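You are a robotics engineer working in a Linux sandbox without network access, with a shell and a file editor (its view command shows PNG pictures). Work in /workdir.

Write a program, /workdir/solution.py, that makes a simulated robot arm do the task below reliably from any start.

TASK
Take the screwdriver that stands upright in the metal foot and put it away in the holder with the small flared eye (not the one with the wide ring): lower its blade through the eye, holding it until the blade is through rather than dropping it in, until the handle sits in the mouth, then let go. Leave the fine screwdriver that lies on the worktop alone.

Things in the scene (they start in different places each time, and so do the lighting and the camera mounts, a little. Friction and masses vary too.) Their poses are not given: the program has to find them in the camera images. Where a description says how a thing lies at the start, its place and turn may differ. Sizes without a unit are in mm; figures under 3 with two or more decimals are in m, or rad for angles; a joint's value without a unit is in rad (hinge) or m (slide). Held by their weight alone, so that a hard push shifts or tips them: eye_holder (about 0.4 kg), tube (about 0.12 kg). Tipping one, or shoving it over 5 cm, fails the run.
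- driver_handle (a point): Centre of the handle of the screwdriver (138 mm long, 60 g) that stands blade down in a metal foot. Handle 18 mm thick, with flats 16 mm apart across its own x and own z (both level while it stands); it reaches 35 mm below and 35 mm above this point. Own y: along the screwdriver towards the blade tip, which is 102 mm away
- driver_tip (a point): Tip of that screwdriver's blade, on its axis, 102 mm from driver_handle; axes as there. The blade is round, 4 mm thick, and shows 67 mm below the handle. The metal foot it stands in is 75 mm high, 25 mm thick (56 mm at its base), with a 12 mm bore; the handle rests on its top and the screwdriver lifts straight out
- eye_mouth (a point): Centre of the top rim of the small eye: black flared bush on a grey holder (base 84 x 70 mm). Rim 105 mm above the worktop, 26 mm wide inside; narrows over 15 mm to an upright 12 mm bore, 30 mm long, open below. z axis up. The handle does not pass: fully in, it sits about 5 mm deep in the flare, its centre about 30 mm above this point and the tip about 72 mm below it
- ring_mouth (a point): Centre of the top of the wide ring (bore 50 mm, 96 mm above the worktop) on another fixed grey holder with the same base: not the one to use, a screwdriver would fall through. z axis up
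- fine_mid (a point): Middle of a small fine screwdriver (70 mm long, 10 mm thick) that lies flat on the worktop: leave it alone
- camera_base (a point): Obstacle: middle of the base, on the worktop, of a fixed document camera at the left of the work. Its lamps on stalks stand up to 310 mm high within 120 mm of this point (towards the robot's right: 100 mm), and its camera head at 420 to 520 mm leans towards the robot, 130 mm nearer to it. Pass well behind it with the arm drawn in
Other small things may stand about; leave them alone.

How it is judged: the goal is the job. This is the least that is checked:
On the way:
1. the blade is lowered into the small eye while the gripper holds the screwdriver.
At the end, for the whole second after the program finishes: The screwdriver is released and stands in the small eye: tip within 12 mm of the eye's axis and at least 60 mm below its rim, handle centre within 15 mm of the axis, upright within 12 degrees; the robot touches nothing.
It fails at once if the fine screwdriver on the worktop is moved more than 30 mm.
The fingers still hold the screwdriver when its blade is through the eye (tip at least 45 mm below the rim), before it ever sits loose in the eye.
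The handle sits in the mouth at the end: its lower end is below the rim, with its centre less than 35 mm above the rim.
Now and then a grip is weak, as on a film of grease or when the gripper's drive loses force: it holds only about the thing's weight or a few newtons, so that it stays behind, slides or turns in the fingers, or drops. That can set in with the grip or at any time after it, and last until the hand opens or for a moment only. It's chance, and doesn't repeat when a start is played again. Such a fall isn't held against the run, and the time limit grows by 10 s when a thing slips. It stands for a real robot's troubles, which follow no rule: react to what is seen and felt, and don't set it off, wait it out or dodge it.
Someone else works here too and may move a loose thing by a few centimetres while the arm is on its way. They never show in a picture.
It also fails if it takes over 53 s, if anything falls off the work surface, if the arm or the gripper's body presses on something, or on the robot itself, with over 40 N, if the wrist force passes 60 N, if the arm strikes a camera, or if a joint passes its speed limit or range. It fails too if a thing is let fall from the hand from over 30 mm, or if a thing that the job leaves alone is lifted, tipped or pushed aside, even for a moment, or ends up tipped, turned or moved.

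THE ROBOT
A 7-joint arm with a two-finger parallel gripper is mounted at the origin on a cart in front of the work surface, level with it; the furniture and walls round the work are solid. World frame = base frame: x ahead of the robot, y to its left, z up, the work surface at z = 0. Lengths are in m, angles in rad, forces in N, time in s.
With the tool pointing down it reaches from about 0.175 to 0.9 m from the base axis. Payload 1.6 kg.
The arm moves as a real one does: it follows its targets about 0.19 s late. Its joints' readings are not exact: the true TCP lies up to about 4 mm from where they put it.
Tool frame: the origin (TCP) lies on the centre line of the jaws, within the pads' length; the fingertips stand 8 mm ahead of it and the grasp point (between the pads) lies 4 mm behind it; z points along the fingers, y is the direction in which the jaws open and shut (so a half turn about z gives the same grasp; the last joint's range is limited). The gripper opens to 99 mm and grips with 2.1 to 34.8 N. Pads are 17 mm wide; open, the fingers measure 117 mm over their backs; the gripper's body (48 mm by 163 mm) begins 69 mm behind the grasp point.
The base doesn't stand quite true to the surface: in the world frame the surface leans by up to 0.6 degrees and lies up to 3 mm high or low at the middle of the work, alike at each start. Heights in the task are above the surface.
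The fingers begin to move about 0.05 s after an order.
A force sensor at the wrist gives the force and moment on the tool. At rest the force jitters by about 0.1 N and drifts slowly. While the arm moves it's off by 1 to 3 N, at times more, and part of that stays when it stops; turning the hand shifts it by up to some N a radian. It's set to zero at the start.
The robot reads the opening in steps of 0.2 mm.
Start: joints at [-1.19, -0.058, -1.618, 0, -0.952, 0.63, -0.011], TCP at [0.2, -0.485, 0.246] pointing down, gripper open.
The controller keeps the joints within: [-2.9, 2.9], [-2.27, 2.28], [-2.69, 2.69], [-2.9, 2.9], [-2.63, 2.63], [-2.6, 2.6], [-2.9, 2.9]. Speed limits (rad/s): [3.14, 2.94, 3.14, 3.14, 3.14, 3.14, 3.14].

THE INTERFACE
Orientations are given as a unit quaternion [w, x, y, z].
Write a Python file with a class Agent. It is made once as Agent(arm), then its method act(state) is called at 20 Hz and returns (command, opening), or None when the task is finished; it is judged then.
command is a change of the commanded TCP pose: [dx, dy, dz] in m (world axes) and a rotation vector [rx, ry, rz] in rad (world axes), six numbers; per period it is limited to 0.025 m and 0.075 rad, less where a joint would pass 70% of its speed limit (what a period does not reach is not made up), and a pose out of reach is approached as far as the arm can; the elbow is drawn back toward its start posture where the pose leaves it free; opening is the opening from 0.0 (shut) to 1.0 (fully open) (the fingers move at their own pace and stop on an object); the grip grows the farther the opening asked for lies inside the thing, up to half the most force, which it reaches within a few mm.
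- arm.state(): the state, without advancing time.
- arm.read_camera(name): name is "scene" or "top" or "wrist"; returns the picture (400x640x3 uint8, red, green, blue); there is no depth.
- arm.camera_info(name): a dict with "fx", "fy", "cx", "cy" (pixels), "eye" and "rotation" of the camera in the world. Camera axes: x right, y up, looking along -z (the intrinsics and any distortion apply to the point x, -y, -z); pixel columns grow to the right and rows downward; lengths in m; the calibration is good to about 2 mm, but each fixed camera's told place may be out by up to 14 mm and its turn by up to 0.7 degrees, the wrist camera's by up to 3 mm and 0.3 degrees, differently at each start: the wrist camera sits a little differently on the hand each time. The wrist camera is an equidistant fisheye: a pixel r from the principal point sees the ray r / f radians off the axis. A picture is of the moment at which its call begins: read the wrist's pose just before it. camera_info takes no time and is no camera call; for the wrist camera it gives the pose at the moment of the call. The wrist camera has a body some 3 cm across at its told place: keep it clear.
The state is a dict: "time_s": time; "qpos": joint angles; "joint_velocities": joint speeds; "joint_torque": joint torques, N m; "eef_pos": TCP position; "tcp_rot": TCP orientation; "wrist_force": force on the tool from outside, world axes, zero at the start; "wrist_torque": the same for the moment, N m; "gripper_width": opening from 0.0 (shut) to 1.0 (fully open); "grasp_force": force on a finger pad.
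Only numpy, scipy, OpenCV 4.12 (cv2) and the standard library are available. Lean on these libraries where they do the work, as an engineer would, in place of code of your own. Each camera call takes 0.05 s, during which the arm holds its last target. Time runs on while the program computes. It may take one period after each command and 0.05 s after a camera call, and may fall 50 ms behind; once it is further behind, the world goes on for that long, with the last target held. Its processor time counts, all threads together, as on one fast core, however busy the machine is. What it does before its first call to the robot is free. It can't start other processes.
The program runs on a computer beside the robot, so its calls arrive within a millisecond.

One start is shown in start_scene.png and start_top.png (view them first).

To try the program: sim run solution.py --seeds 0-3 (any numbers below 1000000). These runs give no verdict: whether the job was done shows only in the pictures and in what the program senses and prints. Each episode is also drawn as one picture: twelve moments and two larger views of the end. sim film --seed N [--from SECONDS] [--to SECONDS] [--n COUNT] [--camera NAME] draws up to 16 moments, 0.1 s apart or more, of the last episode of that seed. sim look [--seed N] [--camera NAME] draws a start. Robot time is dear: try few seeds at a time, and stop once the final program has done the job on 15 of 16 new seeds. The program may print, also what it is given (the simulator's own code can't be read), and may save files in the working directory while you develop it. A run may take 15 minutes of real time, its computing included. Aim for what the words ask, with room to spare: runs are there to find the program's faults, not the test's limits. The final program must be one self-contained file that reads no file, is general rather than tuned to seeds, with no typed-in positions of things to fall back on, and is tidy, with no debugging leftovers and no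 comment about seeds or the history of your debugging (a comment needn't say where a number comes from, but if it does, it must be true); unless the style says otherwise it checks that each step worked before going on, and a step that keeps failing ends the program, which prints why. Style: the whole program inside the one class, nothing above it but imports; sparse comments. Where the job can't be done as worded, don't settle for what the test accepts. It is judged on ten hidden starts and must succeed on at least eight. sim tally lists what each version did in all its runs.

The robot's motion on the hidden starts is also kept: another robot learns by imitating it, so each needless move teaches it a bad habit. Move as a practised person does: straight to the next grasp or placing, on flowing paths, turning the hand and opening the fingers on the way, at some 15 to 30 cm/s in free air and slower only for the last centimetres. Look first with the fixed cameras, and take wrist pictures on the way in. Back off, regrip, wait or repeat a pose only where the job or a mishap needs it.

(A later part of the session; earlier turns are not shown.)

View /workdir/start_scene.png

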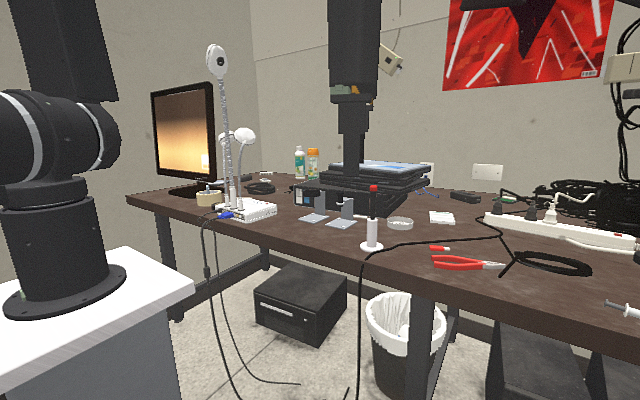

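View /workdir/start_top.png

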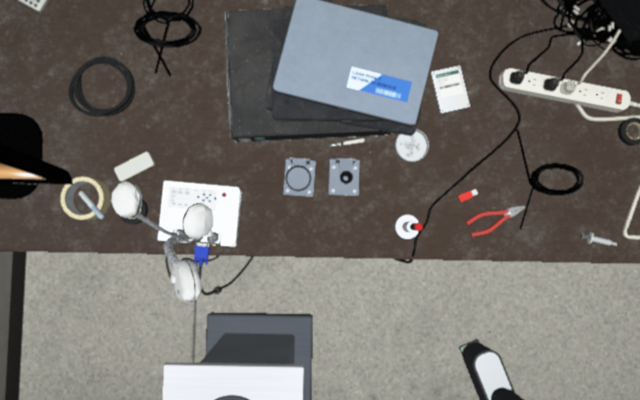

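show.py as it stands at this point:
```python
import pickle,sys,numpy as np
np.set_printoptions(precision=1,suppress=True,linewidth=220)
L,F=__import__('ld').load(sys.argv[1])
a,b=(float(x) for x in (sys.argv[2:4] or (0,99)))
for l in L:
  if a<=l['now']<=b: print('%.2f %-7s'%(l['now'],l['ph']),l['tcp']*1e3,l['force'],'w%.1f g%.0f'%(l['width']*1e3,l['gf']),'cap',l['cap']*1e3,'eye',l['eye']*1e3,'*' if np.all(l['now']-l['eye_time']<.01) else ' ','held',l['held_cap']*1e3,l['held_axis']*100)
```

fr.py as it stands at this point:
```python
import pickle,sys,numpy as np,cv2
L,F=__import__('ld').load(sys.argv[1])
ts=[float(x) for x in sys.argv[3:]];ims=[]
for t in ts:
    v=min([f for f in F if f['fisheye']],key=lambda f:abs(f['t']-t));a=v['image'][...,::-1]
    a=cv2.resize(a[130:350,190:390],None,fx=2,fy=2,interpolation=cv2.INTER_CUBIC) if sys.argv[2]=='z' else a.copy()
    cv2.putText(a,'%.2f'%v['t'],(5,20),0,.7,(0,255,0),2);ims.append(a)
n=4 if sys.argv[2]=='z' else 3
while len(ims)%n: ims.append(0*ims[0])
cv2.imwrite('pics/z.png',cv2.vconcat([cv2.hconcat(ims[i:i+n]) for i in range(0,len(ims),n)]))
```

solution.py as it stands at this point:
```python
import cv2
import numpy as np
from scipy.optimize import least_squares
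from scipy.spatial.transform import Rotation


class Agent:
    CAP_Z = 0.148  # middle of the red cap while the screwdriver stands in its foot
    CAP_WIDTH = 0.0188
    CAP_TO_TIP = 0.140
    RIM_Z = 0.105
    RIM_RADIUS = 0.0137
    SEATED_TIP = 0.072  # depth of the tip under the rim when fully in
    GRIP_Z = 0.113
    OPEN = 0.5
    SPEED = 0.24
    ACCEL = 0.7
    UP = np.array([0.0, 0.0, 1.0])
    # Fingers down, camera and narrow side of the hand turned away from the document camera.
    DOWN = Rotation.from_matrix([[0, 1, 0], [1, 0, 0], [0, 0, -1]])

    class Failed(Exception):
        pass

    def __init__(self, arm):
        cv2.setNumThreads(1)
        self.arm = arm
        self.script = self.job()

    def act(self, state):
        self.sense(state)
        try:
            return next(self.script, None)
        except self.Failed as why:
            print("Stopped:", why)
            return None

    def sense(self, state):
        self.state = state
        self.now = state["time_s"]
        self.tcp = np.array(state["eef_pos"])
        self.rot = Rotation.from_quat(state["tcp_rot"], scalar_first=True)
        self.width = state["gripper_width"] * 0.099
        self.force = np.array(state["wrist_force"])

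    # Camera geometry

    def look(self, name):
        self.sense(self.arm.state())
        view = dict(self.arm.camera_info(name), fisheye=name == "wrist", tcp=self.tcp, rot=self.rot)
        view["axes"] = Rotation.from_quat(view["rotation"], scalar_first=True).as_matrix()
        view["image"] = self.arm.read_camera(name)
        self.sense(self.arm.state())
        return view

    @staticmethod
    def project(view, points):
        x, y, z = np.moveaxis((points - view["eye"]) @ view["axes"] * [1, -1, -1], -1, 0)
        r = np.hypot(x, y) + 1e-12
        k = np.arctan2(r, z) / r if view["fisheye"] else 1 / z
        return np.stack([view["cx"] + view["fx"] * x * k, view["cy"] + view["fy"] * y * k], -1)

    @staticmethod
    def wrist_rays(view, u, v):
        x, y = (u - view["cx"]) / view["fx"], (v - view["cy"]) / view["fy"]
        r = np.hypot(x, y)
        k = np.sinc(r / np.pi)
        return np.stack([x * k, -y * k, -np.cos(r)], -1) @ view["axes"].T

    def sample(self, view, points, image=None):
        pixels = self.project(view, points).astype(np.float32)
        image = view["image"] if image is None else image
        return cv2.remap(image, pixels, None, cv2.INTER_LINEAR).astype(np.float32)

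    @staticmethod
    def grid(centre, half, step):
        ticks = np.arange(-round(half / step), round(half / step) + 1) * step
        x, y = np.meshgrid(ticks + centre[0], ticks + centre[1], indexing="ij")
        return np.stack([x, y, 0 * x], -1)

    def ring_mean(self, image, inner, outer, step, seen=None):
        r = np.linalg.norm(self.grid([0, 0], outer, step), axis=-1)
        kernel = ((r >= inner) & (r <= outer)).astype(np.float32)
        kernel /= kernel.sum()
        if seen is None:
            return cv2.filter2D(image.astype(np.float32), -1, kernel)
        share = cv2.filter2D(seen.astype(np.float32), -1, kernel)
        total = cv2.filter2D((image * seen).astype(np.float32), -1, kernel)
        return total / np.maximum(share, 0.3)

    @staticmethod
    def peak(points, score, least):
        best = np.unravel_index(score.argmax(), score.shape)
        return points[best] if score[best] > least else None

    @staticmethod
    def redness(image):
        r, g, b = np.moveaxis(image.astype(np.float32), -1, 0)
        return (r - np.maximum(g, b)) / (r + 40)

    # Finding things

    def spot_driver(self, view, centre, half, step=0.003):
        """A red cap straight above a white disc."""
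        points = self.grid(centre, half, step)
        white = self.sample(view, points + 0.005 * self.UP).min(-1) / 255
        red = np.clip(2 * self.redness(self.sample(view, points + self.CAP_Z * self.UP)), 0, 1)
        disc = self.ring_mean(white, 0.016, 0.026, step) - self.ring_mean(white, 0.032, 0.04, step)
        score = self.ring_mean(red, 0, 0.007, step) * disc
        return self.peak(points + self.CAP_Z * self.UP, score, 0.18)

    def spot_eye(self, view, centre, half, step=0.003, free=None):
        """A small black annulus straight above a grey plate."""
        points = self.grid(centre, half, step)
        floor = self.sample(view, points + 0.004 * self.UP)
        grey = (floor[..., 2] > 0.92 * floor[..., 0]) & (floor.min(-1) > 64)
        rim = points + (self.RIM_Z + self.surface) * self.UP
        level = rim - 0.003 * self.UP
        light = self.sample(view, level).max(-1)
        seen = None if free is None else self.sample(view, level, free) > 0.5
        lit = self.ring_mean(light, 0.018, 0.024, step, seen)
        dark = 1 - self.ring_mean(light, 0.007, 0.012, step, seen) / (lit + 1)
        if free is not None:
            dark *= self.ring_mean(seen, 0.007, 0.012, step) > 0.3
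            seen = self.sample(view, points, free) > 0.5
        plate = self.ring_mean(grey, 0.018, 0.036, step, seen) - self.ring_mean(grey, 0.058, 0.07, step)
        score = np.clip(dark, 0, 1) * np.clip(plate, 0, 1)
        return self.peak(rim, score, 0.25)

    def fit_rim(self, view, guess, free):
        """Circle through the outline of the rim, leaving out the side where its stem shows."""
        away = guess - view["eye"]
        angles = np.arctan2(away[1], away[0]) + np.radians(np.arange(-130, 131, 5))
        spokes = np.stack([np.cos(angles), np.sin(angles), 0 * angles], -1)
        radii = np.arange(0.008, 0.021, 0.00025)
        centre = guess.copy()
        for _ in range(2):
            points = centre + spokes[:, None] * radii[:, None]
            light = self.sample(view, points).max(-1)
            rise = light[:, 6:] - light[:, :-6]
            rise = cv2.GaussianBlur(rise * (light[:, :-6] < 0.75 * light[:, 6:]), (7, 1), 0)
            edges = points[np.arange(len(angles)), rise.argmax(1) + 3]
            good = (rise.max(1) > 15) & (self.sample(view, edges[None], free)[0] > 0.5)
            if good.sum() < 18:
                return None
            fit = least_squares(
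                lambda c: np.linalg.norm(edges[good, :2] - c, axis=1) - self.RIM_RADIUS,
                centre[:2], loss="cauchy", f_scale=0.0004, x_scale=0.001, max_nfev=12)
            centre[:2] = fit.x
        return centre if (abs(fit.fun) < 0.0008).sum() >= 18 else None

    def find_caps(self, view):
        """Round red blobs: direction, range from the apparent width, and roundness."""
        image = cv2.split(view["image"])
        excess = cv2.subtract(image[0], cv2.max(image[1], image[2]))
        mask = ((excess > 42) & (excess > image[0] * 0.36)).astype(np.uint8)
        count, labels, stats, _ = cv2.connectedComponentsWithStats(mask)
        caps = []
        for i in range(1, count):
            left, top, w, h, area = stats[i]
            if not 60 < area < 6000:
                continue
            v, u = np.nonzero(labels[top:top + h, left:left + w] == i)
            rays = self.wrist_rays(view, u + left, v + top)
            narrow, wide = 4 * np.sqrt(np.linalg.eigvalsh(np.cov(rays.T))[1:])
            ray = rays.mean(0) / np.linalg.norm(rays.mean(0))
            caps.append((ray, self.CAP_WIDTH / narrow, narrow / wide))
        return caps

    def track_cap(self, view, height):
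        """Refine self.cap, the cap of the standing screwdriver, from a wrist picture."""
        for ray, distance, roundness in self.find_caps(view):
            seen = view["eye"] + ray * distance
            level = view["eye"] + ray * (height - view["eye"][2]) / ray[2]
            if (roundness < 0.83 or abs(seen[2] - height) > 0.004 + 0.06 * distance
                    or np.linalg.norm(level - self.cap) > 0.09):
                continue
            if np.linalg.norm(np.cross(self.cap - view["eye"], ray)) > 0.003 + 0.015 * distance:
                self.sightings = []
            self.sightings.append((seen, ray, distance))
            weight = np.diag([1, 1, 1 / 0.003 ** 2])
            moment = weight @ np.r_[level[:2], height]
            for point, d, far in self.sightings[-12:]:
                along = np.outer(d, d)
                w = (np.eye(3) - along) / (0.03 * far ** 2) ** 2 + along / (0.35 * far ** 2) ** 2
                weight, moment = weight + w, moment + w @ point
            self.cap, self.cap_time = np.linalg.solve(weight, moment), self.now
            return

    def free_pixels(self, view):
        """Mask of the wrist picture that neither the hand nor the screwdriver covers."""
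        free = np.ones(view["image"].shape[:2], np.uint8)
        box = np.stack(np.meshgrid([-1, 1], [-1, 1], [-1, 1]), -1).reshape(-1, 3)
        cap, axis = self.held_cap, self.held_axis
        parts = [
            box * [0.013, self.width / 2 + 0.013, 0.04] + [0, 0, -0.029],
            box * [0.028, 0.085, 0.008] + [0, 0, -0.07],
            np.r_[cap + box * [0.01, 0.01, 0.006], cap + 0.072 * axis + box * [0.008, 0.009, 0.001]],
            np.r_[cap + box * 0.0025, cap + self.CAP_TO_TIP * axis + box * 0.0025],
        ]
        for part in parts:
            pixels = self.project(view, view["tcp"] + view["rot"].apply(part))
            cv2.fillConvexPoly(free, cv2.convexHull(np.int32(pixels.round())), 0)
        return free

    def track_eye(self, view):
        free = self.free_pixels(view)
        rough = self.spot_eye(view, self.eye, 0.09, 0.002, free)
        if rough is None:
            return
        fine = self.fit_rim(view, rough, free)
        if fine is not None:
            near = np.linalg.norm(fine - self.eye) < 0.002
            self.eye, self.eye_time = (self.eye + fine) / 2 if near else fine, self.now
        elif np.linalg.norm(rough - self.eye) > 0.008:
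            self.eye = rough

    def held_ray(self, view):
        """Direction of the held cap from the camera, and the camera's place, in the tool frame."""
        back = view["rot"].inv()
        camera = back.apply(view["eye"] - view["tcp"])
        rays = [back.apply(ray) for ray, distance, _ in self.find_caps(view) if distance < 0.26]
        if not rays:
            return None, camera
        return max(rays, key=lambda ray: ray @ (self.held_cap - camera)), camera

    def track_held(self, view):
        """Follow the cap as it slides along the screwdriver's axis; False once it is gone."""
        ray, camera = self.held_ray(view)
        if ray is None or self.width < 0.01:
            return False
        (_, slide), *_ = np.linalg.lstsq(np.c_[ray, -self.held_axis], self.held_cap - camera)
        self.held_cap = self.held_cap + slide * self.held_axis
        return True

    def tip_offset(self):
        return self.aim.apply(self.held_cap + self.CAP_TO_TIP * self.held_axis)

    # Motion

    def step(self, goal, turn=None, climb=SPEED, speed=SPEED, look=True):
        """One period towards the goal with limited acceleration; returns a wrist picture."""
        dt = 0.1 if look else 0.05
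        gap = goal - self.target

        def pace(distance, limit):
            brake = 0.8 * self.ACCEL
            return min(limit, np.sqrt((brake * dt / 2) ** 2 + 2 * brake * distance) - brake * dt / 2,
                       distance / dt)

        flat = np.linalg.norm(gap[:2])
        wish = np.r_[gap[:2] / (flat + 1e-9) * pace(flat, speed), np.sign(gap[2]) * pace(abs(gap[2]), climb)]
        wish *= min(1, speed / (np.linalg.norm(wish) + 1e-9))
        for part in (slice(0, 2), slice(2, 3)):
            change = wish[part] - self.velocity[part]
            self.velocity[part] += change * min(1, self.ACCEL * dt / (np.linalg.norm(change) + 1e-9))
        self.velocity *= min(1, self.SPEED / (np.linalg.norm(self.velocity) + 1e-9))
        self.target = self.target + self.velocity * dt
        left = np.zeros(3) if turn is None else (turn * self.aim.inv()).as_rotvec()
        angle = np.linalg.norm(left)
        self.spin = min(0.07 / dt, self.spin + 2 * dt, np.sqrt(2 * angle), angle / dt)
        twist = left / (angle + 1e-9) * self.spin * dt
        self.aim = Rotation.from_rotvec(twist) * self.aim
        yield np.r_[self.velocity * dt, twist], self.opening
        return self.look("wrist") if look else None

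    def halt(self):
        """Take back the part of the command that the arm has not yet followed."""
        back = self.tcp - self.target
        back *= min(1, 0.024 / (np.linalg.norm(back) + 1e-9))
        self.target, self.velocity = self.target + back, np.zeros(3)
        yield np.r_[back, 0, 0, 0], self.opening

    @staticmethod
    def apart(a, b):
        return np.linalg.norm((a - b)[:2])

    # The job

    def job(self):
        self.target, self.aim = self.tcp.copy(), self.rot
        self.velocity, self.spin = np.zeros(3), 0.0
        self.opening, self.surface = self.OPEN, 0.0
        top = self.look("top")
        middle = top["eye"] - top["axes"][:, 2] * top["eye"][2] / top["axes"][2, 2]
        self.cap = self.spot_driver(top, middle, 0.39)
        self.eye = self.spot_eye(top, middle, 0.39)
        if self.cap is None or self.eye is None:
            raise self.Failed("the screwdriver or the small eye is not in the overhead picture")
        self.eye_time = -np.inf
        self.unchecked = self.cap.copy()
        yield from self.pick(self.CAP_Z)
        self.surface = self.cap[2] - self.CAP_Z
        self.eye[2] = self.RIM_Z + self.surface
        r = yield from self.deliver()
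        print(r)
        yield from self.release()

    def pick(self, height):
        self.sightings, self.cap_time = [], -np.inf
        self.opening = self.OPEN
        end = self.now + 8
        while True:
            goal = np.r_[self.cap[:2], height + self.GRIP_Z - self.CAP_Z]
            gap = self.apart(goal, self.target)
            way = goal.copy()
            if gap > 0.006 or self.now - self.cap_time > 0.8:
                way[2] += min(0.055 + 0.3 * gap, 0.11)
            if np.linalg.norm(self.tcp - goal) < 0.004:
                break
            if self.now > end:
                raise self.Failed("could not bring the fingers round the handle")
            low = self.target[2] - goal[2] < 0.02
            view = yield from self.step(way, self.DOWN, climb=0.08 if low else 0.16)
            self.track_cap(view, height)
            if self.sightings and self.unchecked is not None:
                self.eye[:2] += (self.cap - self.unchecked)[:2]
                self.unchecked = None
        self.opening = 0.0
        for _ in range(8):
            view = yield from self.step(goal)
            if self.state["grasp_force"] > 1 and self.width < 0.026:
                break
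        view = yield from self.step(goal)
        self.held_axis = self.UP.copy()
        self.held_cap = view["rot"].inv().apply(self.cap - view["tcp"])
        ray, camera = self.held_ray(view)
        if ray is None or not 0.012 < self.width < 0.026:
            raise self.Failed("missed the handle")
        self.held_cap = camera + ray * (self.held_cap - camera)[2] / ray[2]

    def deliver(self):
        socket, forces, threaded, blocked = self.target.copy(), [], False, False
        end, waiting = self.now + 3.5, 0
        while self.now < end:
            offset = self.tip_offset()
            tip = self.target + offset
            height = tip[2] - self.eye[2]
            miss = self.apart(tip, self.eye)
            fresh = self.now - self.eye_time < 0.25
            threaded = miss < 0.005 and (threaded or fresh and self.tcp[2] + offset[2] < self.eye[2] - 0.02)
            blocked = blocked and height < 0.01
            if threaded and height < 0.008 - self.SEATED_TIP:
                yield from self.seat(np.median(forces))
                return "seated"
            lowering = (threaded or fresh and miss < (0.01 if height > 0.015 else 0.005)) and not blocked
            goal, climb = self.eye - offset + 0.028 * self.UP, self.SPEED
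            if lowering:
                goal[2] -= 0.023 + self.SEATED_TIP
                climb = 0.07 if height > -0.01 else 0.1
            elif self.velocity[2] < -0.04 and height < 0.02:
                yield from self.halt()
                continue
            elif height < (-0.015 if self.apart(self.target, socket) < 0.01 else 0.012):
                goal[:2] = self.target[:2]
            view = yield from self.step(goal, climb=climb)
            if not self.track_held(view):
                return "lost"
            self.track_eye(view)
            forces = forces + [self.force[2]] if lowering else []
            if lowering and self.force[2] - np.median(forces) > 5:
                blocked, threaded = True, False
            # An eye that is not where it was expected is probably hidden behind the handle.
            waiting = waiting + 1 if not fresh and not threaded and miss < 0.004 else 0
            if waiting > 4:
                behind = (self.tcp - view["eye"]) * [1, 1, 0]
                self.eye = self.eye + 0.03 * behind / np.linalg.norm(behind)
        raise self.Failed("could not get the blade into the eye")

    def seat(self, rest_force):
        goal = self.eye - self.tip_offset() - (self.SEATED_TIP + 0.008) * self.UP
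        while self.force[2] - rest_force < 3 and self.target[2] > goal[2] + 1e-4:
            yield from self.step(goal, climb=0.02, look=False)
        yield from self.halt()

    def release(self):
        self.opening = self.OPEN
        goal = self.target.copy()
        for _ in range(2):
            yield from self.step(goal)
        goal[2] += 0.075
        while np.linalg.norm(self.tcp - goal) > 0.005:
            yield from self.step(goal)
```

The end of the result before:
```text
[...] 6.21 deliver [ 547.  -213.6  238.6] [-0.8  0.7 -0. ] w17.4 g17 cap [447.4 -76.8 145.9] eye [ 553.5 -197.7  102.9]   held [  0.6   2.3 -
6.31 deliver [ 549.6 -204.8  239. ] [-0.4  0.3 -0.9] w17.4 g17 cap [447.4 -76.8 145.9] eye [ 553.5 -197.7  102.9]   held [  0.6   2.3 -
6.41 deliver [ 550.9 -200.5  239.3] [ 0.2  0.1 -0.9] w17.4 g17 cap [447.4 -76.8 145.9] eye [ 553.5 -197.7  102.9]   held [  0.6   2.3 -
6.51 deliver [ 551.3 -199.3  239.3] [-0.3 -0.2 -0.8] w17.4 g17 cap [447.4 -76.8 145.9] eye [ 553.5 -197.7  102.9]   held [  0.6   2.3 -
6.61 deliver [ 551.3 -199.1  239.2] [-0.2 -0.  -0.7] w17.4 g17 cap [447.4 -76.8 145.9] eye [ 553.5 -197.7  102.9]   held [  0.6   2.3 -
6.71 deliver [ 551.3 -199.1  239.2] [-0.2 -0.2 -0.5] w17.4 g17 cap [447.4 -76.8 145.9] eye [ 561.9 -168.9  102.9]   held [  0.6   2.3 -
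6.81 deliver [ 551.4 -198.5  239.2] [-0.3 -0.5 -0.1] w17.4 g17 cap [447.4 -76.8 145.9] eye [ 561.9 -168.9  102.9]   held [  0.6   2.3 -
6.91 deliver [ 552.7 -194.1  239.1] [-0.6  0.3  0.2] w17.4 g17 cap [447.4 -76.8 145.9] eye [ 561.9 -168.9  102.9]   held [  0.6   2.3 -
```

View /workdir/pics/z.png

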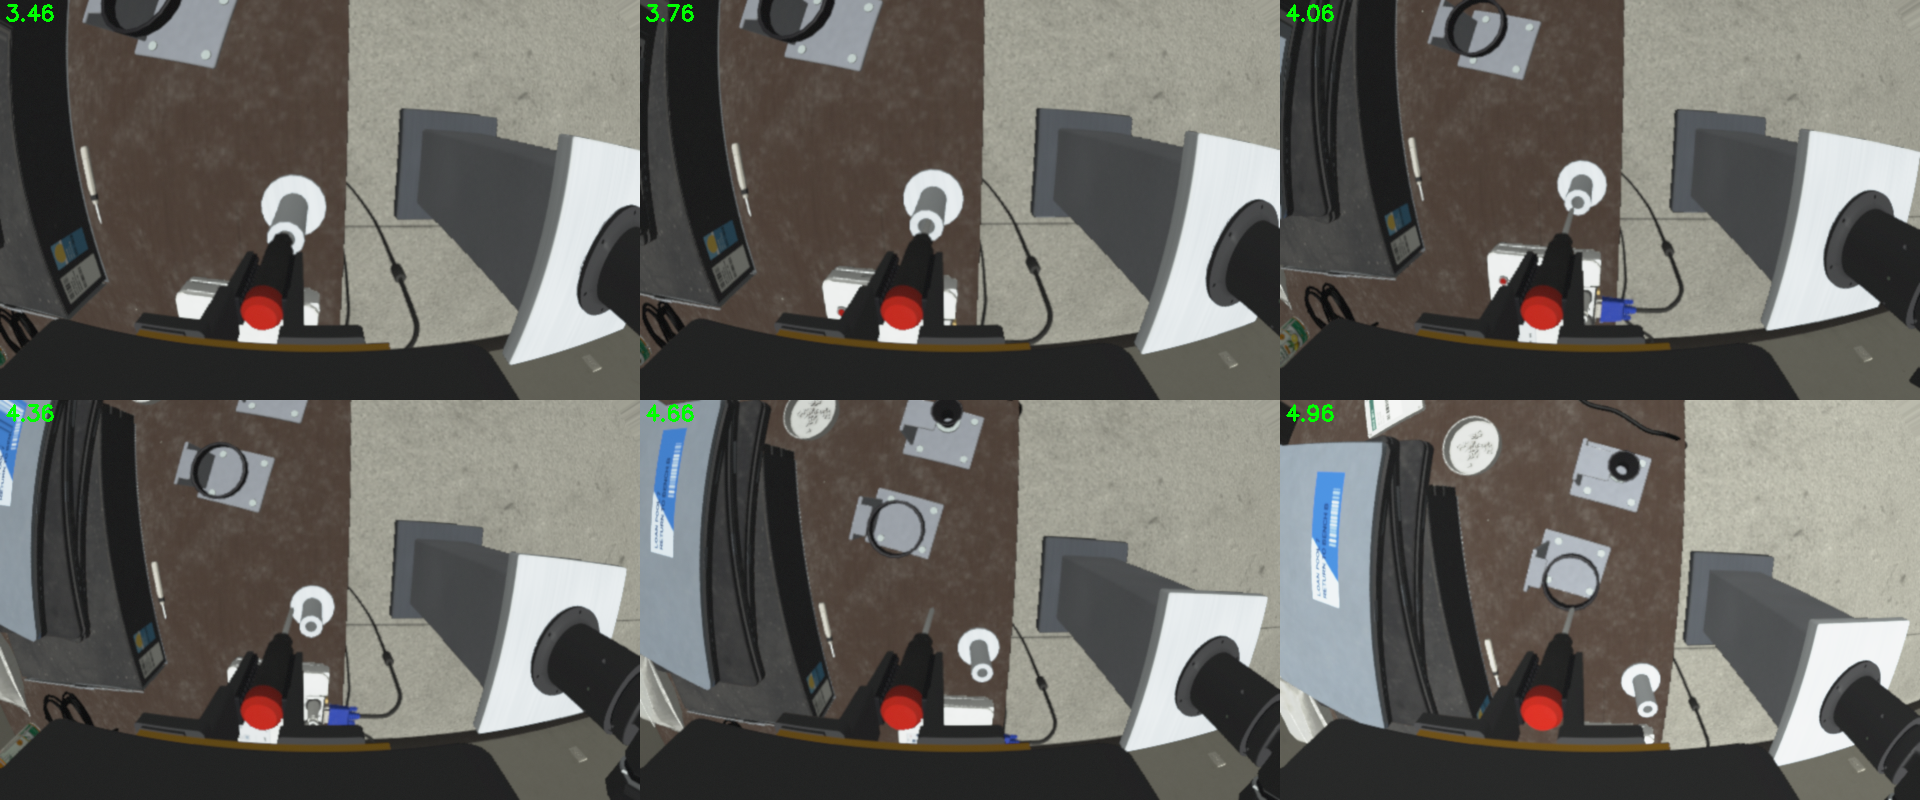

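```bash
cd /workdir; python3 - <<'E'
s=open('solution.py').read()
a=s.index("    def fit_rim");b=s.index("    def find_caps")
s=s[:a]+'''    def fit_rim(self, view, guess, free):
        """Circle through the outline of the rim, leaving out the side where its stem shows."""
        away = guess - view["eye"]
        angles = np.arctan2(away[1], away[0]) + np.radians(np.arange(-140, 141, 5))
        spokes = np.stack([np.cos(angles), np.sin(angles), 0 * angles], -1)
        radii = np.arange(0.008, 0.021, 0.00025)
        centre = guess.copy()
        for _ in range(2):
            points = centre + spokes[:, None] * radii[:, None]
            light = self.sample(view, points).max(-1)
            rise = light[:, 6:] - light[:, :-6]
            rise = cv2.GaussianBlur(rise * (light[:, :-6] < 0.75 * light[:, 6:]), (7, 1), 0)
            edges = points[np.arange(len(angles)), rise.argmax(1) + 3]
            visible = self.sample(view, centre + spokes[None] * self.RIM_RADIUS, free)[0] > 0.5
            good = visible & (rise.max(1) > 12)
            if good.sum() < 16:
                return None
            fit = least_squares(
                lambda c: np.linalg.norm(edges[good, :2] - c, axis=1) - self.RIM_RADIUS,
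                centre[:2], loss="cauchy", f_scale=0.0004, x_scale=0.001, max_nfev=12)
            centre[:2] = fit.x
        on_circle = (abs(fit.fun) < 0.0008).sum()
        self.dbg = (on_circle, visible.sum(), np.median(light[:, :12]), np.percentile(light[:, -12:], 80))
        return centre if on_circle >= max(16, 0.6 * visible.sum()) else None

'''+s[b:]
open('solution.py','w').write(s)
E
cat > t4.py <<'E'
import glob,numpy as np,solution,ld
np.set_printoptions(precision=1,suppress=True,linewidth=220)
A=solution.Agent(None);A.surface=0
rng=np.random.default_rng(0)
for f in sorted(glob.glob('old/e*'))+glob.glob('d/e*'):
    L,F=ld.load(f);eye=L[-1]['eye'] if f[0]=='o' else np.array([.487,-.348,.105])
    T=[];X=[];tilts=[]
    for v in F:
        l=min(L,key=lambda l:abs(l['now']-v['t']-.05))
        if l['ph'] not in('carry','insert','deliver'): continue
        A.held_cap,A.held_axis,A.width=l['held_cap'],l['held_axis'],l['width']
        free=A.free_pixels(v)
        for k in range(5):
            c=l['eye'] if k==0 else np.r_[rng.uniform(.4,.65),rng.uniform(-.5,0),0]
            r=A.spot_eye(v,c,.07,.002,free)
            if r is None: continue
            A.dbg=None;x=A.fit_rim(v,r,free)
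            if A.dbg is None: continue
            rec=(A.dbg[0]/A.dbg[1],A.dbg[2]/A.dbg[3],A.dbg[0])
            if A.apart(r,l['eye'] if f[0]=='o' else eye)<.01:
                if k==0:T.append(rec)
            elif A.apart(r,eye)>.045: X.append(rec)
    T=np.array(T).reshape(-1,3);X=np.array(X).reshape(-1,3)
    print(f,len(T),'frac',np.sort(T[:,0])[:6]*100,'dark',np.sort(T[:,1])[-3:]*100,'FALSE',len(X),(X[np.argsort(-X[:,0])[:3]]*[100,100,1]).round().tolist())
E
python3 t4.py
```

```text
old/e18042333.pkl 24 frac [86.  89.5 93.  93.  96.  96.5] dark [21.1 21.1 21.1] FALSE 7 [[38.0, 35.0, 17.0], [36.0, 28.0, 14.0], [35.0, 35.0, 17.0]]
old/e18045940.pkl 15 frac [58.  60.  60.4 63.  63.3 63.3] dark [25.7 26.5 27.4] FALSE 1 [[42.0, 19.0, 14.0]]
old/e18055574.pkl 8 frac [ 95.8  97.   98.   98.  100.  100. ] dark [17.2 17.4 17.9] FALSE 3 [[32.0, 77.0, 18.0], [19.0, 42.0, 11.0], [16.0, 42.0, 9.0]]
old/e18187417.pkl 25 frac [89.5 93.  96.  96.1 96.5 96.5] dark [22.8 22.8 22.8] FALSE 1 [[28.0, 40.0, 16.0]]
old/e18190903.pkl 26 frac [70.2 73.7 77.2 82.5 82.5 82.5] dark [39.  39.  40.6] FALSE 3 [[21.0, 74.0, 12.0], [21.0, 75.0, 12.0], [19.0, 72.0, 11.0]]
old/e18194262.pkl 19 frac [73.7 86.7 96.  96.5 96.5 97.8] dark [23.7 23.7 23.7] FALSE 0 []
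old/e18220894.pkl 26 frac [90.2 91.7 92.6 94.  94.  95.8] dark [21.2 21.2 21.2] FALSE 3 [[19.0, 38.0, 11.0], [19.0, 38.0, 11.0], [18.0, 65.0, 10.0]]
old/e18221402.pkl 0 frac [] dark [] FALSE 4 [[50.0, 17.0, 17.0], [47.0, 17.0, 15.0], [36.0, 18.0, 12.0]]
old/e18249945.pkl 14 frac [ 98.  98.  98. 100. 100. 100.] dark [20.4 21.7 22.7] FALSE 0 []
old/e18261132.pkl 19 frac [57.9 68.4 70.  74.  74.  76. ] dark [27.5 27.6 27.6] FALSE 0 []
old/e18280131.pkl 25 frac [64.9 66.7 66.7 68.4 68.4 70.2] dark [54.  55.1 55.1] FALSE 1 [[19.0, 49.0, 11.0]]
d/e8316751 0 frac [] dark [] FALSE 12 [[50.0, 29.0, 14.0], [46.0, 29.0, 26.0], [42.0, 29.0, 24.0]]
```

```bash
cd /workdir; cat > t5.py <<'E'
import glob,numpy as np,solution,ld,cv2
A=solution.Agent(None);A.surface=0
rows=[]
for f in ['old/e18045940.pkl','old/e18261132.pkl','old/e18280131.pkl','old/e18190903.pkl']:
    L,F=ld.load(f);ims=[]
    for z in (.236,.215,.19,.165):
        v=min([v for v in F if v['fisheye'] and A.apart(v['tcp'],L[-1]['eye'])<.006 and v['t']<L[-1]['now']-1.1],key=lambda v:abs(v['tcp'][2]-z))
        e=L[-1]['eye'];im=A.sample(v,A.grid(e,.022,.00015)+[0,0,e[2]])[...,::-1]
        im=np.ascontiguousarray((255*(im/255)**.6).astype(np.uint8));cv2.circle(im,(147,147),91,(0,255,0),1);ims.append(im)
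    rows.append(cv2.hconcat(ims))
cv2.imwrite('pics/z.png',cv2.vconcat(rows))
E
python3 t5.py
```

View /workdir/pics/z.png

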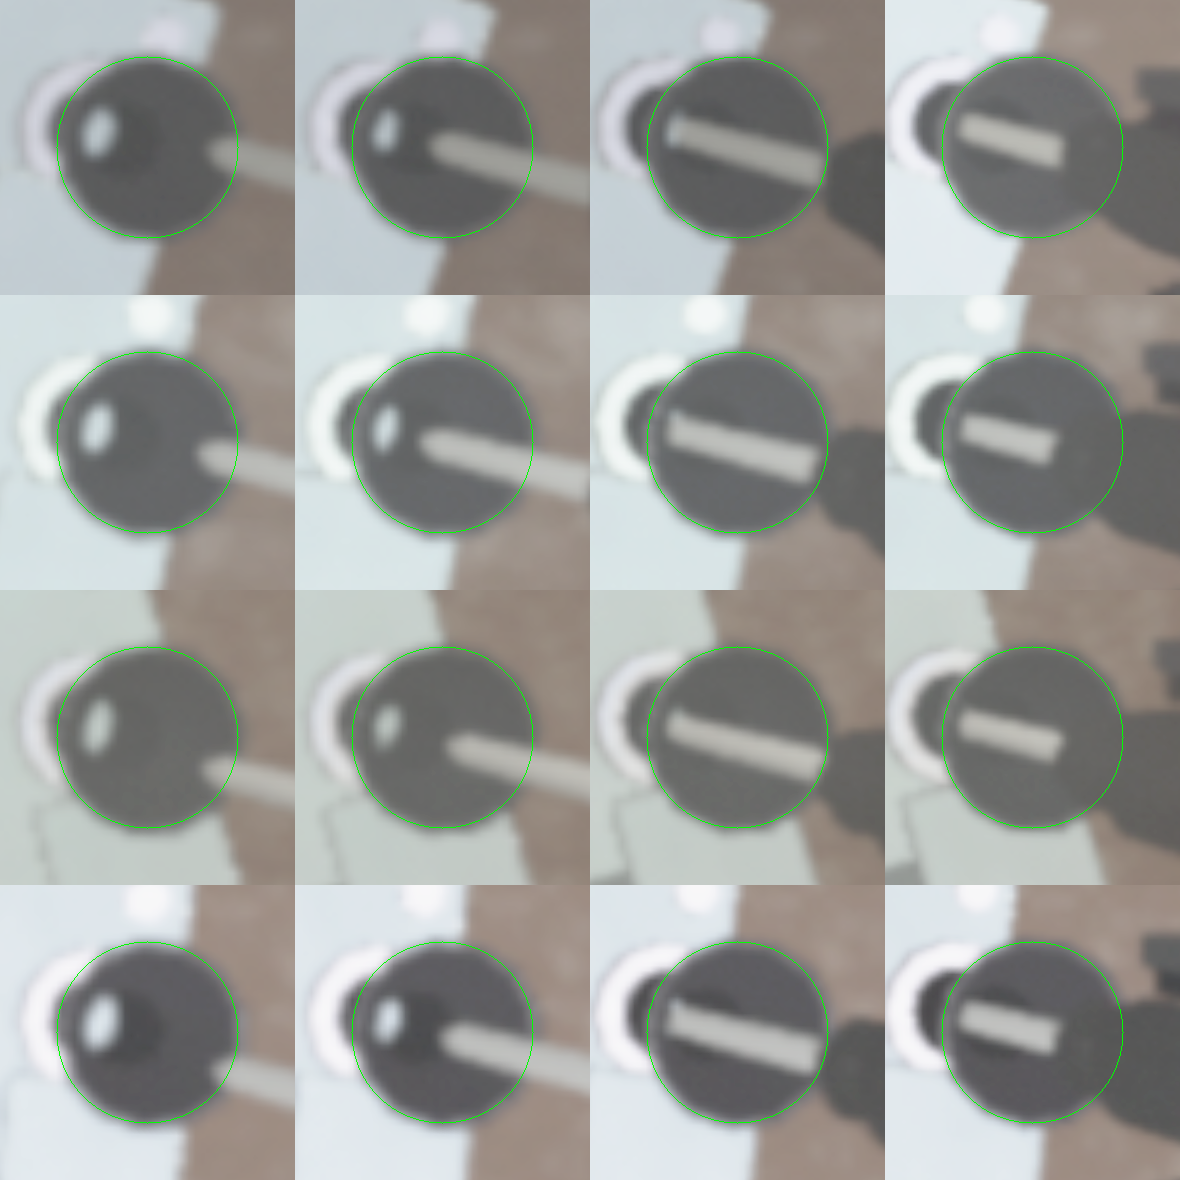

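```bash
cd /workdir; sed -i 's/RIM_RADIUS = 0.0137/RIM_RADIUS = 0.014/; s/f_scale=0.0004/f_scale=0.0008/; s/abs(fit.fun) < 0.0008/abs(fit.fun) < 0.0011/' solution.py; python3 t4.py; cat > t6.py <<'E'
import glob,numpy as np,solution,ld,sys
np.set_printoptions(precision=1,suppress=True,linewidth=220)
for f in sorted(glob.glob(sys.argv[1])):
    L,F=ld.load(f)
    i=[k for k,l in enumerate(L) if l['ph']=='release']
    if not i: continue
    i=i[0];g=[l for l in L if l['ph']=='pick'][-1];l=L[i-1]
    print(f,'F',np.mean([x['force'] for x in L[i-2:i]],0)-np.mean([x['force'] for x in L[i-14:i-6]],0),'rise %.1f'%((L[i+1]['tcp'][2]-g['tcp'][2])*1e3),'capz %.1f'%(g['cap'][2]*1e3),'err',(l['tcp']-l['target'])*1e3,'held',l['held_cap']*1e3,'w %.1f'%(l['width']*1e3))
E
python3 t6.py 'old/e*'
```

```text
old/e18042333.pkl 24 frac [ 94.7  95.9  96.   98.   98.2 100. ] dark [21.1 21.1 21.1] FALSE 7 [[51.0, 28.0, 20.0], [42.0, 38.0, 19.0], [41.0, 37.0, 19.0]]
old/e18045940.pkl 15 frac [54.  56.  56.9 58.3 59.2 61.2] dark [25.7 26.5 27.4] FALSE 1 [[42.0, 34.0, 15.0]]
old/e18055574.pkl 8 frac [80.6 91.8 94.  94.  96.  96. ] dark [17.2 17.4 17.9] FALSE 3 [[26.0, 47.0, 15.0], [23.0, 42.0, 13.0], [19.0, 42.0, 11.0]]
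old/e18187417.pkl 25 frac [93.  94.1 94.1 94.7 96.  97.1] dark [22.7 22.8 23.1] FALSE 1 [[26.0, 40.0, 15.0]]
old/e18190903.pkl 26 frac [71.9 84.2 84.2 86.  87.7 87.7] dark [39.  39.6 40.2] FALSE 3 [[23.0, 76.0, 13.0], [19.0, 72.0, 11.0], [14.0, 72.0, 8.0]]
old/e18194262.pkl 19 frac [66.7 88.9 94.  96.5 97.6 98. ] dark [23.7 23.7 23.7] FALSE 0 []
old/e18220894.pkl 27 frac [90.2 93.8 93.9 94.  94.  95.8] dark [21.2 21.2 21.8] FALSE 3 [[23.0, 38.0, 13.0], [21.0, 65.0, 12.0], [19.0, 38.0, 11.0]]
old/e18221402.pkl 0 frac [] dark [] FALSE 4 [[54.0, 36.0, 21.0], [52.0, 39.0, 21.0], [45.0, 17.0, 15.0]]
old/e18249945.pkl 14 frac [ 98.  98. 100. 100. 100. 100.] dark [20.4 21.1 22.8] FALSE 0 []
old/e18261132.pkl 19 frac [57.9 68.4 74.  76.  76.5 78. ] dark [27.4 27.6 27.6] FALSE 0 []
old/e18280131.pkl 25 frac [63.2 66.7 66.7 68.4 68.4 70. ] dark [53.4 54.7 54.7] FALSE 1 [[21.0, 49.0, 12.0]]
d/e8316751 0 frac [] dark [] FALSE 12 [[57.0, 30.0, 16.0], [53.0, 14.0, 19.0], [53.0, 29.0, 30.0]]
old/e18042333.pkl F [-0.1  1.5  2.3] rise 24.9 capz 149.5 err [-0.3 -0.7  0. ] held [  1.3   0.6 -34.9] w 17.8
old/e18045940.pkl F [-0.1  2.2  2.6] rise 24.2 capz 146.8 err [-0.1 -0.5  0. ] held [  1.2   0.8 -32.7] w 16.9
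old/e18055574.pkl F [-0.1 -0.   4. ] rise 29.7 capz 149.5 err [-0.3 -0.2  0. ] held [  0.8  -0.1 -35.4] w 21.3
old/e18187417.pkl F [-0.2 -0.7  3.2] rise 28.8 capz 147.0 err [0. 0. 0.] held [  1.6   0.1 -32.4] w 19.1
old/e18190903.pkl F [-0.6  0.6  2.4] rise 28.1 capz 150.6 err [0. 0. 0.] held [  1.5  -0.2 -36.6] w 20.2
old/e18194262.pkl F [-0.6  0.7  3. ] rise 29.1 capz 147.1 err [0. 0. 0.] held [  2.3   2.4 -33. ] w 17.2
old/e18220894.pkl F [-1.1  0.2  4.5] rise 27.1 capz 149.9 err [0. 0. 0.] held [  1.7   1.6 -35.4] w 20.8
old/e18221402.pkl F [-0.5 -0.7  0.4] rise 79.0 capz 148.6 err [ -1.1  -1.2 -56.5] held [  1.9   2.3 -11.4] w 16.9
old/e18249945.pkl F [-0.  -0.   1.9] rise 41.0 capz 148.6 err [0. 0. 0.] held [  2.2  -0.1 -21. ] w 16.9
old/e18261132.pkl F [-0.1 -0.3  1.8] rise 29.1 capz 149.1 err [0. 0. 0.] held [  1.6  -0.8 -34.9] w 20.5
old/e18280131.pkl F [-0.6  0.4  4. ] rise 28.1 capz 149.1 err [0. 0. 0.] held [  1.1  -0.3 -35.2] w 21.3
```

```bash
cd /workdir; python3 - <<'E'
s=open('solution.py').read()
s=s.replace('''            rise = light[:, 6:] - light[:, :-6]
            rise = cv2.GaussianBlur(rise * (light[:, :-6] < 0.75 * light[:, 6:]), (7, 1), 0)
            edges = points[np.arange(len(angles)), rise.argmax(1) + 3]
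''','''            rise = cv2.GaussianBlur(light[:, 8:] - light[:, :-8], (5, 1), 0)
            edges = points[np.arange(len(angles)), rise.argmax(1) + 4]
''').replace("radii = np.arange(0.008, 0.021, 0.00025)\n","").replace("        centre = guess.copy()\n        for _ in range(2):\n","centre = guess.copy()\n        for reach in (0.007, 0.0035):\n            radii = self.RIM_RADIUS + np.arange(-reach, reach, 0.00025)\n").replace("np.median(light[:, :12]), np.percentile(light[:, -12:], 80)","np.median(light[:, :4]), np.percentile(light[:, -4:], 80)")
open('solution.py','w').write(s)
E
python3 t4.py; python3 show.py old/e18249945.pkl 2.7 6.3 | cut -c1-170;python3 fr.py old/e18249945.pkl z 3 3.5 4 4.5 5 5.3 5.6 6.9
```

View /workdir/pics/z.png

```text
old/e18042333.pkl 24 frac [ 93. 100. 100. 100. 100. 100.] dark [21.2 21.2 21.5] FALSE 8 [[56.0, 24.0, 22.0], [50.0, 33.0, 23.0], [43.0, 32.0, 20.0]]
old/e18045940.pkl 15 frac [ 97.9 100.  100.  100.  100.  100. ] dark [25.8 26.5 27.5] FALSE 3 [[51.0, 19.0, 18.0], [28.0, 44.0, 16.0], [21.0, 89.0, 12.0]]
old/e18055574.pkl 8 frac [80.6 91.8 94.  96.  96.  98. ] dark [17.5 17.6 18.9] FALSE 4 [[40.0, 88.0, 23.0], [23.0, 43.0, 13.0], [23.0, 44.0, 13.0]]
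old/e18187417.pkl 25 frac [ 94.7  96.5  97.1  98.   98.  100. ] dark [23.  23.  23.1] FALSE 1 [[30.0, 44.0, 17.0]]
old/e18190903.pkl 26 frac [82.5 86.  87.7 91.2 93.  93. ] dark [31.3 39.6 42.1] FALSE 3 [[26.0, 73.0, 15.0], [26.0, 87.0, 15.0], [19.0, 73.0, 11.0]]
old/e18194262.pkl 19 frac [ 73.7  82.2  98.   98.   98.2 100. ] dark [23.7 23.7 23.7] FALSE 0 []
old/e18220894.pkl 27 frac [94.1 96.1 98.  98.  98.  98. ] dark [21.2 21.2 21.3] FALSE 3 [[23.0, 38.0, 13.0], [21.0, 59.0, 12.0], [19.0, 40.0, 11.0]]
old/e18221402.pkl 0 frac [] dark [] FALSE 4 [[62.0, 31.0, 25.0], [62.0, 30.0, 24.0], [53.0, 28.0, 18.0]]
old/e18249945.pkl 14 frac [100. 100. 100. 100. 100. 100.] dark [20.8 21.7 22.2] FALSE 1 [[26.0, 68.0, 15.0]]
old/e18261132.pkl 19 frac [ 96.5  96.8  97.9  98.   98.2 100. ] dark [27.4 27.6 27.8] FALSE 2 [[32.0, 76.0, 18.0], [28.0, 71.0, 16.0]]
old/e18280131.pkl 25 frac [93.  94.7 96.5 96.5 96.5 98.2] dark [54.  55.1 55.1] FALSE 3 [[47.0, 53.0, 27.0], [30.0, 57.0, 17.0], [21.0, 50.0, 12.0]]
d/e8316751 0 frac [] dark [] FALSE 17 [[67.0, 0.0, 16.0], [61.0, 29.0, 17.0], [56.0, 15.0, 20.0]]
2.75 pick    [ 501.8 -298.2  114.2] [-0.5 -0.2  2.1] w16.9 g17 cap [ 502.4 -296.7  148.6] eye [ 487.6 -109.7  105. ]   held [0. 0. 0.] [0. 0. 0.]
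2.85 deliver [ 501.8 -298.2  114.1] [-0.1 -0.3  1.2] w16.9 g17 cap [ 502.4 -296.7  148.6] eye [ 487.6 -109.7  105.6]   held [  2.2  -0.1 -34.5] [  0.   0. 100.]
2.95 deliver [ 501.6 -298.   114. ] [ 0.2 -0.4 -0.2] w16.9 g6 cap [ 502.4 -296.7  148.6] eye [ 487.6 -109.7  105.6]   held [  2.2  -0.1 -34.5] [  0.   0. 100.]
3.05 deliver [ 500.4 -297.2  117. ] [ 0.2 -0.3 -1.1] w16.9 g5 cap [ 502.4 -296.7  148.6] eye [ 487.6 -109.7  105.6]   held [  2.2  -0.1 -33.9] [  0.   0. 100.]
3.15 deliver [ 500.3 -297.2  127.9] [-0.3  0.3 -1.6] w16.9 g5 cap [ 502.4 -296.7  148.6] eye [ 487.6 -109.7  105.6]   held [  2.2  -0.1 -28. ] [  0.   0. 100.]
3.25 deliver [ 501.2 -297.7  146.4] [ 0.9 -0.8 -1.9] w16.9 g17 cap [ 502.4 -296.7  148.6] eye [ 487.6 -109.7  105.6]   held [  2.2  -0.1 -21.7] [  0.   0. 100.]
3.35 deliver [ 502.  -298.2  169.4] [-0.5 -0.1 -1.2] w16.9 g17 cap [ 502.4 -296.7  148.6] eye [ 487.6 -109.7  105.6]   held [  2.2  -0.1 -21.6] [  0.   0. 100.]
3.45 deliver [ 502.4 -298.5  193.2] [ 1.2 -0.6  0. ] w16.9 g17 cap [ 502.4 -296.7  148.6] eye [ 487.6 -109.7  105.6]   held [  2.2  -0.1 -21.6] [  0.   0. 100.]
3.55 deliver [ 502.7 -298.1  214.5] [-0.8 -0.9  1.1] w16.9 g17 cap [ 502.4 -296.7  148.6] eye [ 487.6 -109.7  105.6]   held [  2.2  -0.1 -21.5] [  0.   0. 100.]
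3.65 deliver [ 502.2 -293.3  230.2] [-0.2  0.1  0.1] w16.9 g17 cap [ 502.4 -296.7  148.6] eye [ 487.6 -109.7  105.6]   held [  2.2  -0.1 -21.6] [  0.   0. 100.]
3.75 deliver [ 500.8 -282.1  241. ] [-0.4 -0.5 -0.9] w16.9 g17 cap [ 502.4 -296.7  148.6] eye [ 487.6 -109.7  105.6]   held [  2.2  -0.1 -21.6] [  0.   0. 100.]
3.85 deliver [ 499.4 -264.5  248.3] [ 1.1 -0.7 -0.6] w16.9 g17 cap [ 502.4 -296.7  148.6] eye [ 487.6 -109.7  105.6]   held [  2.2  -0.1 -21.6] [  0.   0. 100.]
3.95 deliver [ 497.3 -242.4  251.5] [ 0.1  0.3 -0.1] w16.9 g17 cap [ 502.4 -296.7  148.6] eye [ 487.6 -109.7  105.6]   held [  2.2  -0.1 -21.7] [  0.   0. 100.]
4.05 deliver [ 495.2 -219.   252.5] [-0.2 -0.1 -0.5] w16.9 g17 cap [ 502.4 -296.7  148.6] eye [ 487.6 -109.7  105.6]   held [  2.2  -0.1 -21.6] [  0.   0. 100.]
4.15 deliver [ 493.3 -195.2  252.8] [-1.4 -1.6 -1.7] w16.9 g17 cap [ 502.4 -296.7  148.6] eye [ 487.6 -109.7  105.6]   held [  2.2  -0.1 -21.3] [  0.   0. 100.]
4.25 deliver [ 491.3 -171.6  253. ] [-0.7  0.8 -2. ] w16.9 g17 cap [ 502.4 -296.7  148.6] eye [ 487.6 -109.7  105.6]   held [  2.2  -0.1 -21.1] [  0.   0. 100.]
4.35 deliver [ 489.4 -150.2  253.3] [ 1.3 -0.7 -1. ] w16.9 g17 cap [ 502.4 -296.7  148.6] eye [ 491.6 -117.7  105.6]   held [  2.2  -0.1 -21. ] [  0.   0. 100.]
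4.45 deliver [ 488.1 -133.3  253.7] [-0.6  0.8 -0.4] w16.9 g17 cap [ 502.4 -296.7  148.6] eye [ 491.6 -101.7  105.6]   held [  2.2  -0.1 -21. ] [  0.   0. 100.]
4.55 deliver [ 488.7 -121.9  253.9] [-1.   0.1 -0.8] w16.9 g17 cap [ 502.4 -296.7  148.6] eye [ 488.4 -104.1  105.6] * held [  2.2  -0.1 -21. ] [  0.   0. 100.]
4.65 deliver [ 490.  -113.3  252.9] [ 0.1  0.1 -0.3] w16.9 g17 cap [ 502.4 -296.7  148.6] eye [ 488.3 -104.1  105.6] * held [  2.2  -0.1 -21. ] [  0.   0. 100.]
4.75 deliver [ 489.1 -108.3  248.2] [ 0.  1. -1.] w16.9 g17 cap [ 502.4 -296.7  148.6] eye [ 488.1 -104.2  105.6] * held [  2.2  -0.1 -21. ] [  0.   0. 100.]
4.85 deliver [ 487.4 -107.4  241.5] [ 0.1  0.1 -0.4] w16.9 g17 cap [ 502.4 -296.7  148.6] eye [ 488.  -104.5  105.6] * held [  2.2  -0.1 -21. ] [  0.   0. 100.]
4.95 deliver [ 487.1 -107.4  235.1] [ 0.6 -0.5 -1.1] w16.9 g17 cap [ 502.4 -296.7  148.6] eye [ 487.9 -104.7  105.6] * held [  2.2  -0.1 -21. ] [  0.   0. 100.]
5.05 deliver [ 487.1 -107.6  228.6] [-0.6 -0.8 -0.3] w16.9 g17 cap [ 502.4 -296.7  148.6] eye [ 488.  -104.9  105.6] * held [  2.2  -0.1 -21. ] [  0.   0. 100.]
5.15 deliver [ 487.  -107.9  221.6] [-0.5  0.5  0.1] w16.9 g17 cap [ 502.4 -296.7  148.6] eye [ 488.  -105.   105.6] * held [  2.2  -0.1 -21. ] [  0.   0. 100.]
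5.25 deliver [ 487.1 -108.1  214.3] [-0.1 -0.4  0. ] w16.9 g17 cap [ 502.4 -296.7  148.6] eye [ 488.  -105.   105.6] * held [  2.2  -0.1 -21. ] [  0.   0. 100.]
5.35 deliver [ 487.3 -108.3  205.7] [ 0.   0.6 -0.2] w16.9 g17 cap [ 502.4 -296.7  148.6] eye [ 488.  -105.1  105.6] * held [  2.2  -0.1 -21. ] [  0.   0. 100.]
5.45 deliver [ 487.1 -108.3  195.8] [-0.1  0.2 -0.6] w16.9 g17 cap [ 502.4 -296.7  148.6] eye [ 487.9 -105.2  105.6] * held [  2.2  -0.1 -21. ] [  0.   0. 100.]
5.55 deliver [ 487.  -108.4  185.8] [ 0.2  0.6 -0.2] w16.9 g17 cap [ 502.4 -296.7  148.6] eye [ 487.9 -105.3  105.6] * held [  2.2  -0.1 -21.1] [  0.   0. 100.]
5.65 deliver [ 487.  -108.5  175.9] [-0.2  0.6 -1.3] w16.9 g17 cap [ 502.4 -296.7  148.6] eye [ 487.9 -105.5  105.6] * held [  2.2  -0.1 -21.4] [  0.   0. 100.]
5.75 deliver [ 486.7 -108.6  166.5] [-0.7 -0.9 -0.8] w16.9 g17 cap [ 502.4 -296.7  148.6] eye [ 487.8 -105.6  105.6] * held [  2.2  -0.1 -21. ] [  0.   0. 100.]
5.80 deliver [ 486.5 -108.6  162.8] [-0.1 -0.9 -1.3] w16.9 g17 cap [ 502.4 -296.7  148.6] eye [ 487.8 -105.6  105.6]   held [  2.2  -0.1 -21. ] [  0.   0. 100.]
5.85 deliver [ 486.5 -108.6  160.3] [ 0.1 -0.7 -0.8] w16.9 g17 cap [ 502.4 -296.7  148.6] eye [ 487.8 -105.6  105.6]   held [  2.2  -0.1 -21. ] [  0.   0. 100.]
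5.90 deliver [ 486.6 -108.7  158.7] [ 0.2 -0.1 -0.6] w16.9 g17 cap [ 502.4 -296.7  148.6] eye [ 487.8 -105.6  105.6]   held [  2.2  -0.1 -21. ] [  0.   0. 100.]
5.95 deliver [ 486.8 -108.8  157.5] [ 0.2 -0.2 -0.6] w16.9 g17 cap [ 502.4 -296.7  148.6] eye [ 487.8 -105.6  105.6]   held [  2.2  -0.1 -21. ] [  0.   0. 100.]
6.00 deliver [ 487.  -108.9  156.7] [ 0.  -0.1 -0.8] w16.9 g17 cap [ 502.4 -296.7  148.6] eye [ 487.8 -105.6  105.6]   held [  2.2  -0.1 -21. ] [  0.   0. 100.]
6.05 deliver [ 487.2 -109.   155.9] [-0.6  0.1  3.8] w16.9 g17 cap [ 502.4 -296.7  148.6] eye [ 487.8 -105.6  105.6]   held [  2.2  -0.1 -21. ] [  0.   0. 100.]
6.10 release [ 487.3 -109.   155.4] [-1.5  0.6  8. ] w16.9 g17 cap [ 502.4 -296.7  148.6] eye [ 487.8 -105.6  105.6]   held [  2.2  -0.1 -21. ] [  0.   0. 100.]
6.20 release [ 487.4 -109.4  155.1] [ 0.1 -0.1  0.5] w22.7 g17 cap [ 502.4 -296.7  148.6] eye [ 487.8 -105.6  105.6]   held [  2.2  -0.1 -21. ] [  0.   0. 100.]
6.30 release [ 487.1 -109.9  155.4] [-0.1 -0.2  0.1] w43.6 g0 cap [ 502.4 -296.7  148.6] eye [ 487.8 -105.6  105.6]   held [  2.2  -0.1 -21. ] [  0.   0. 100.]
```

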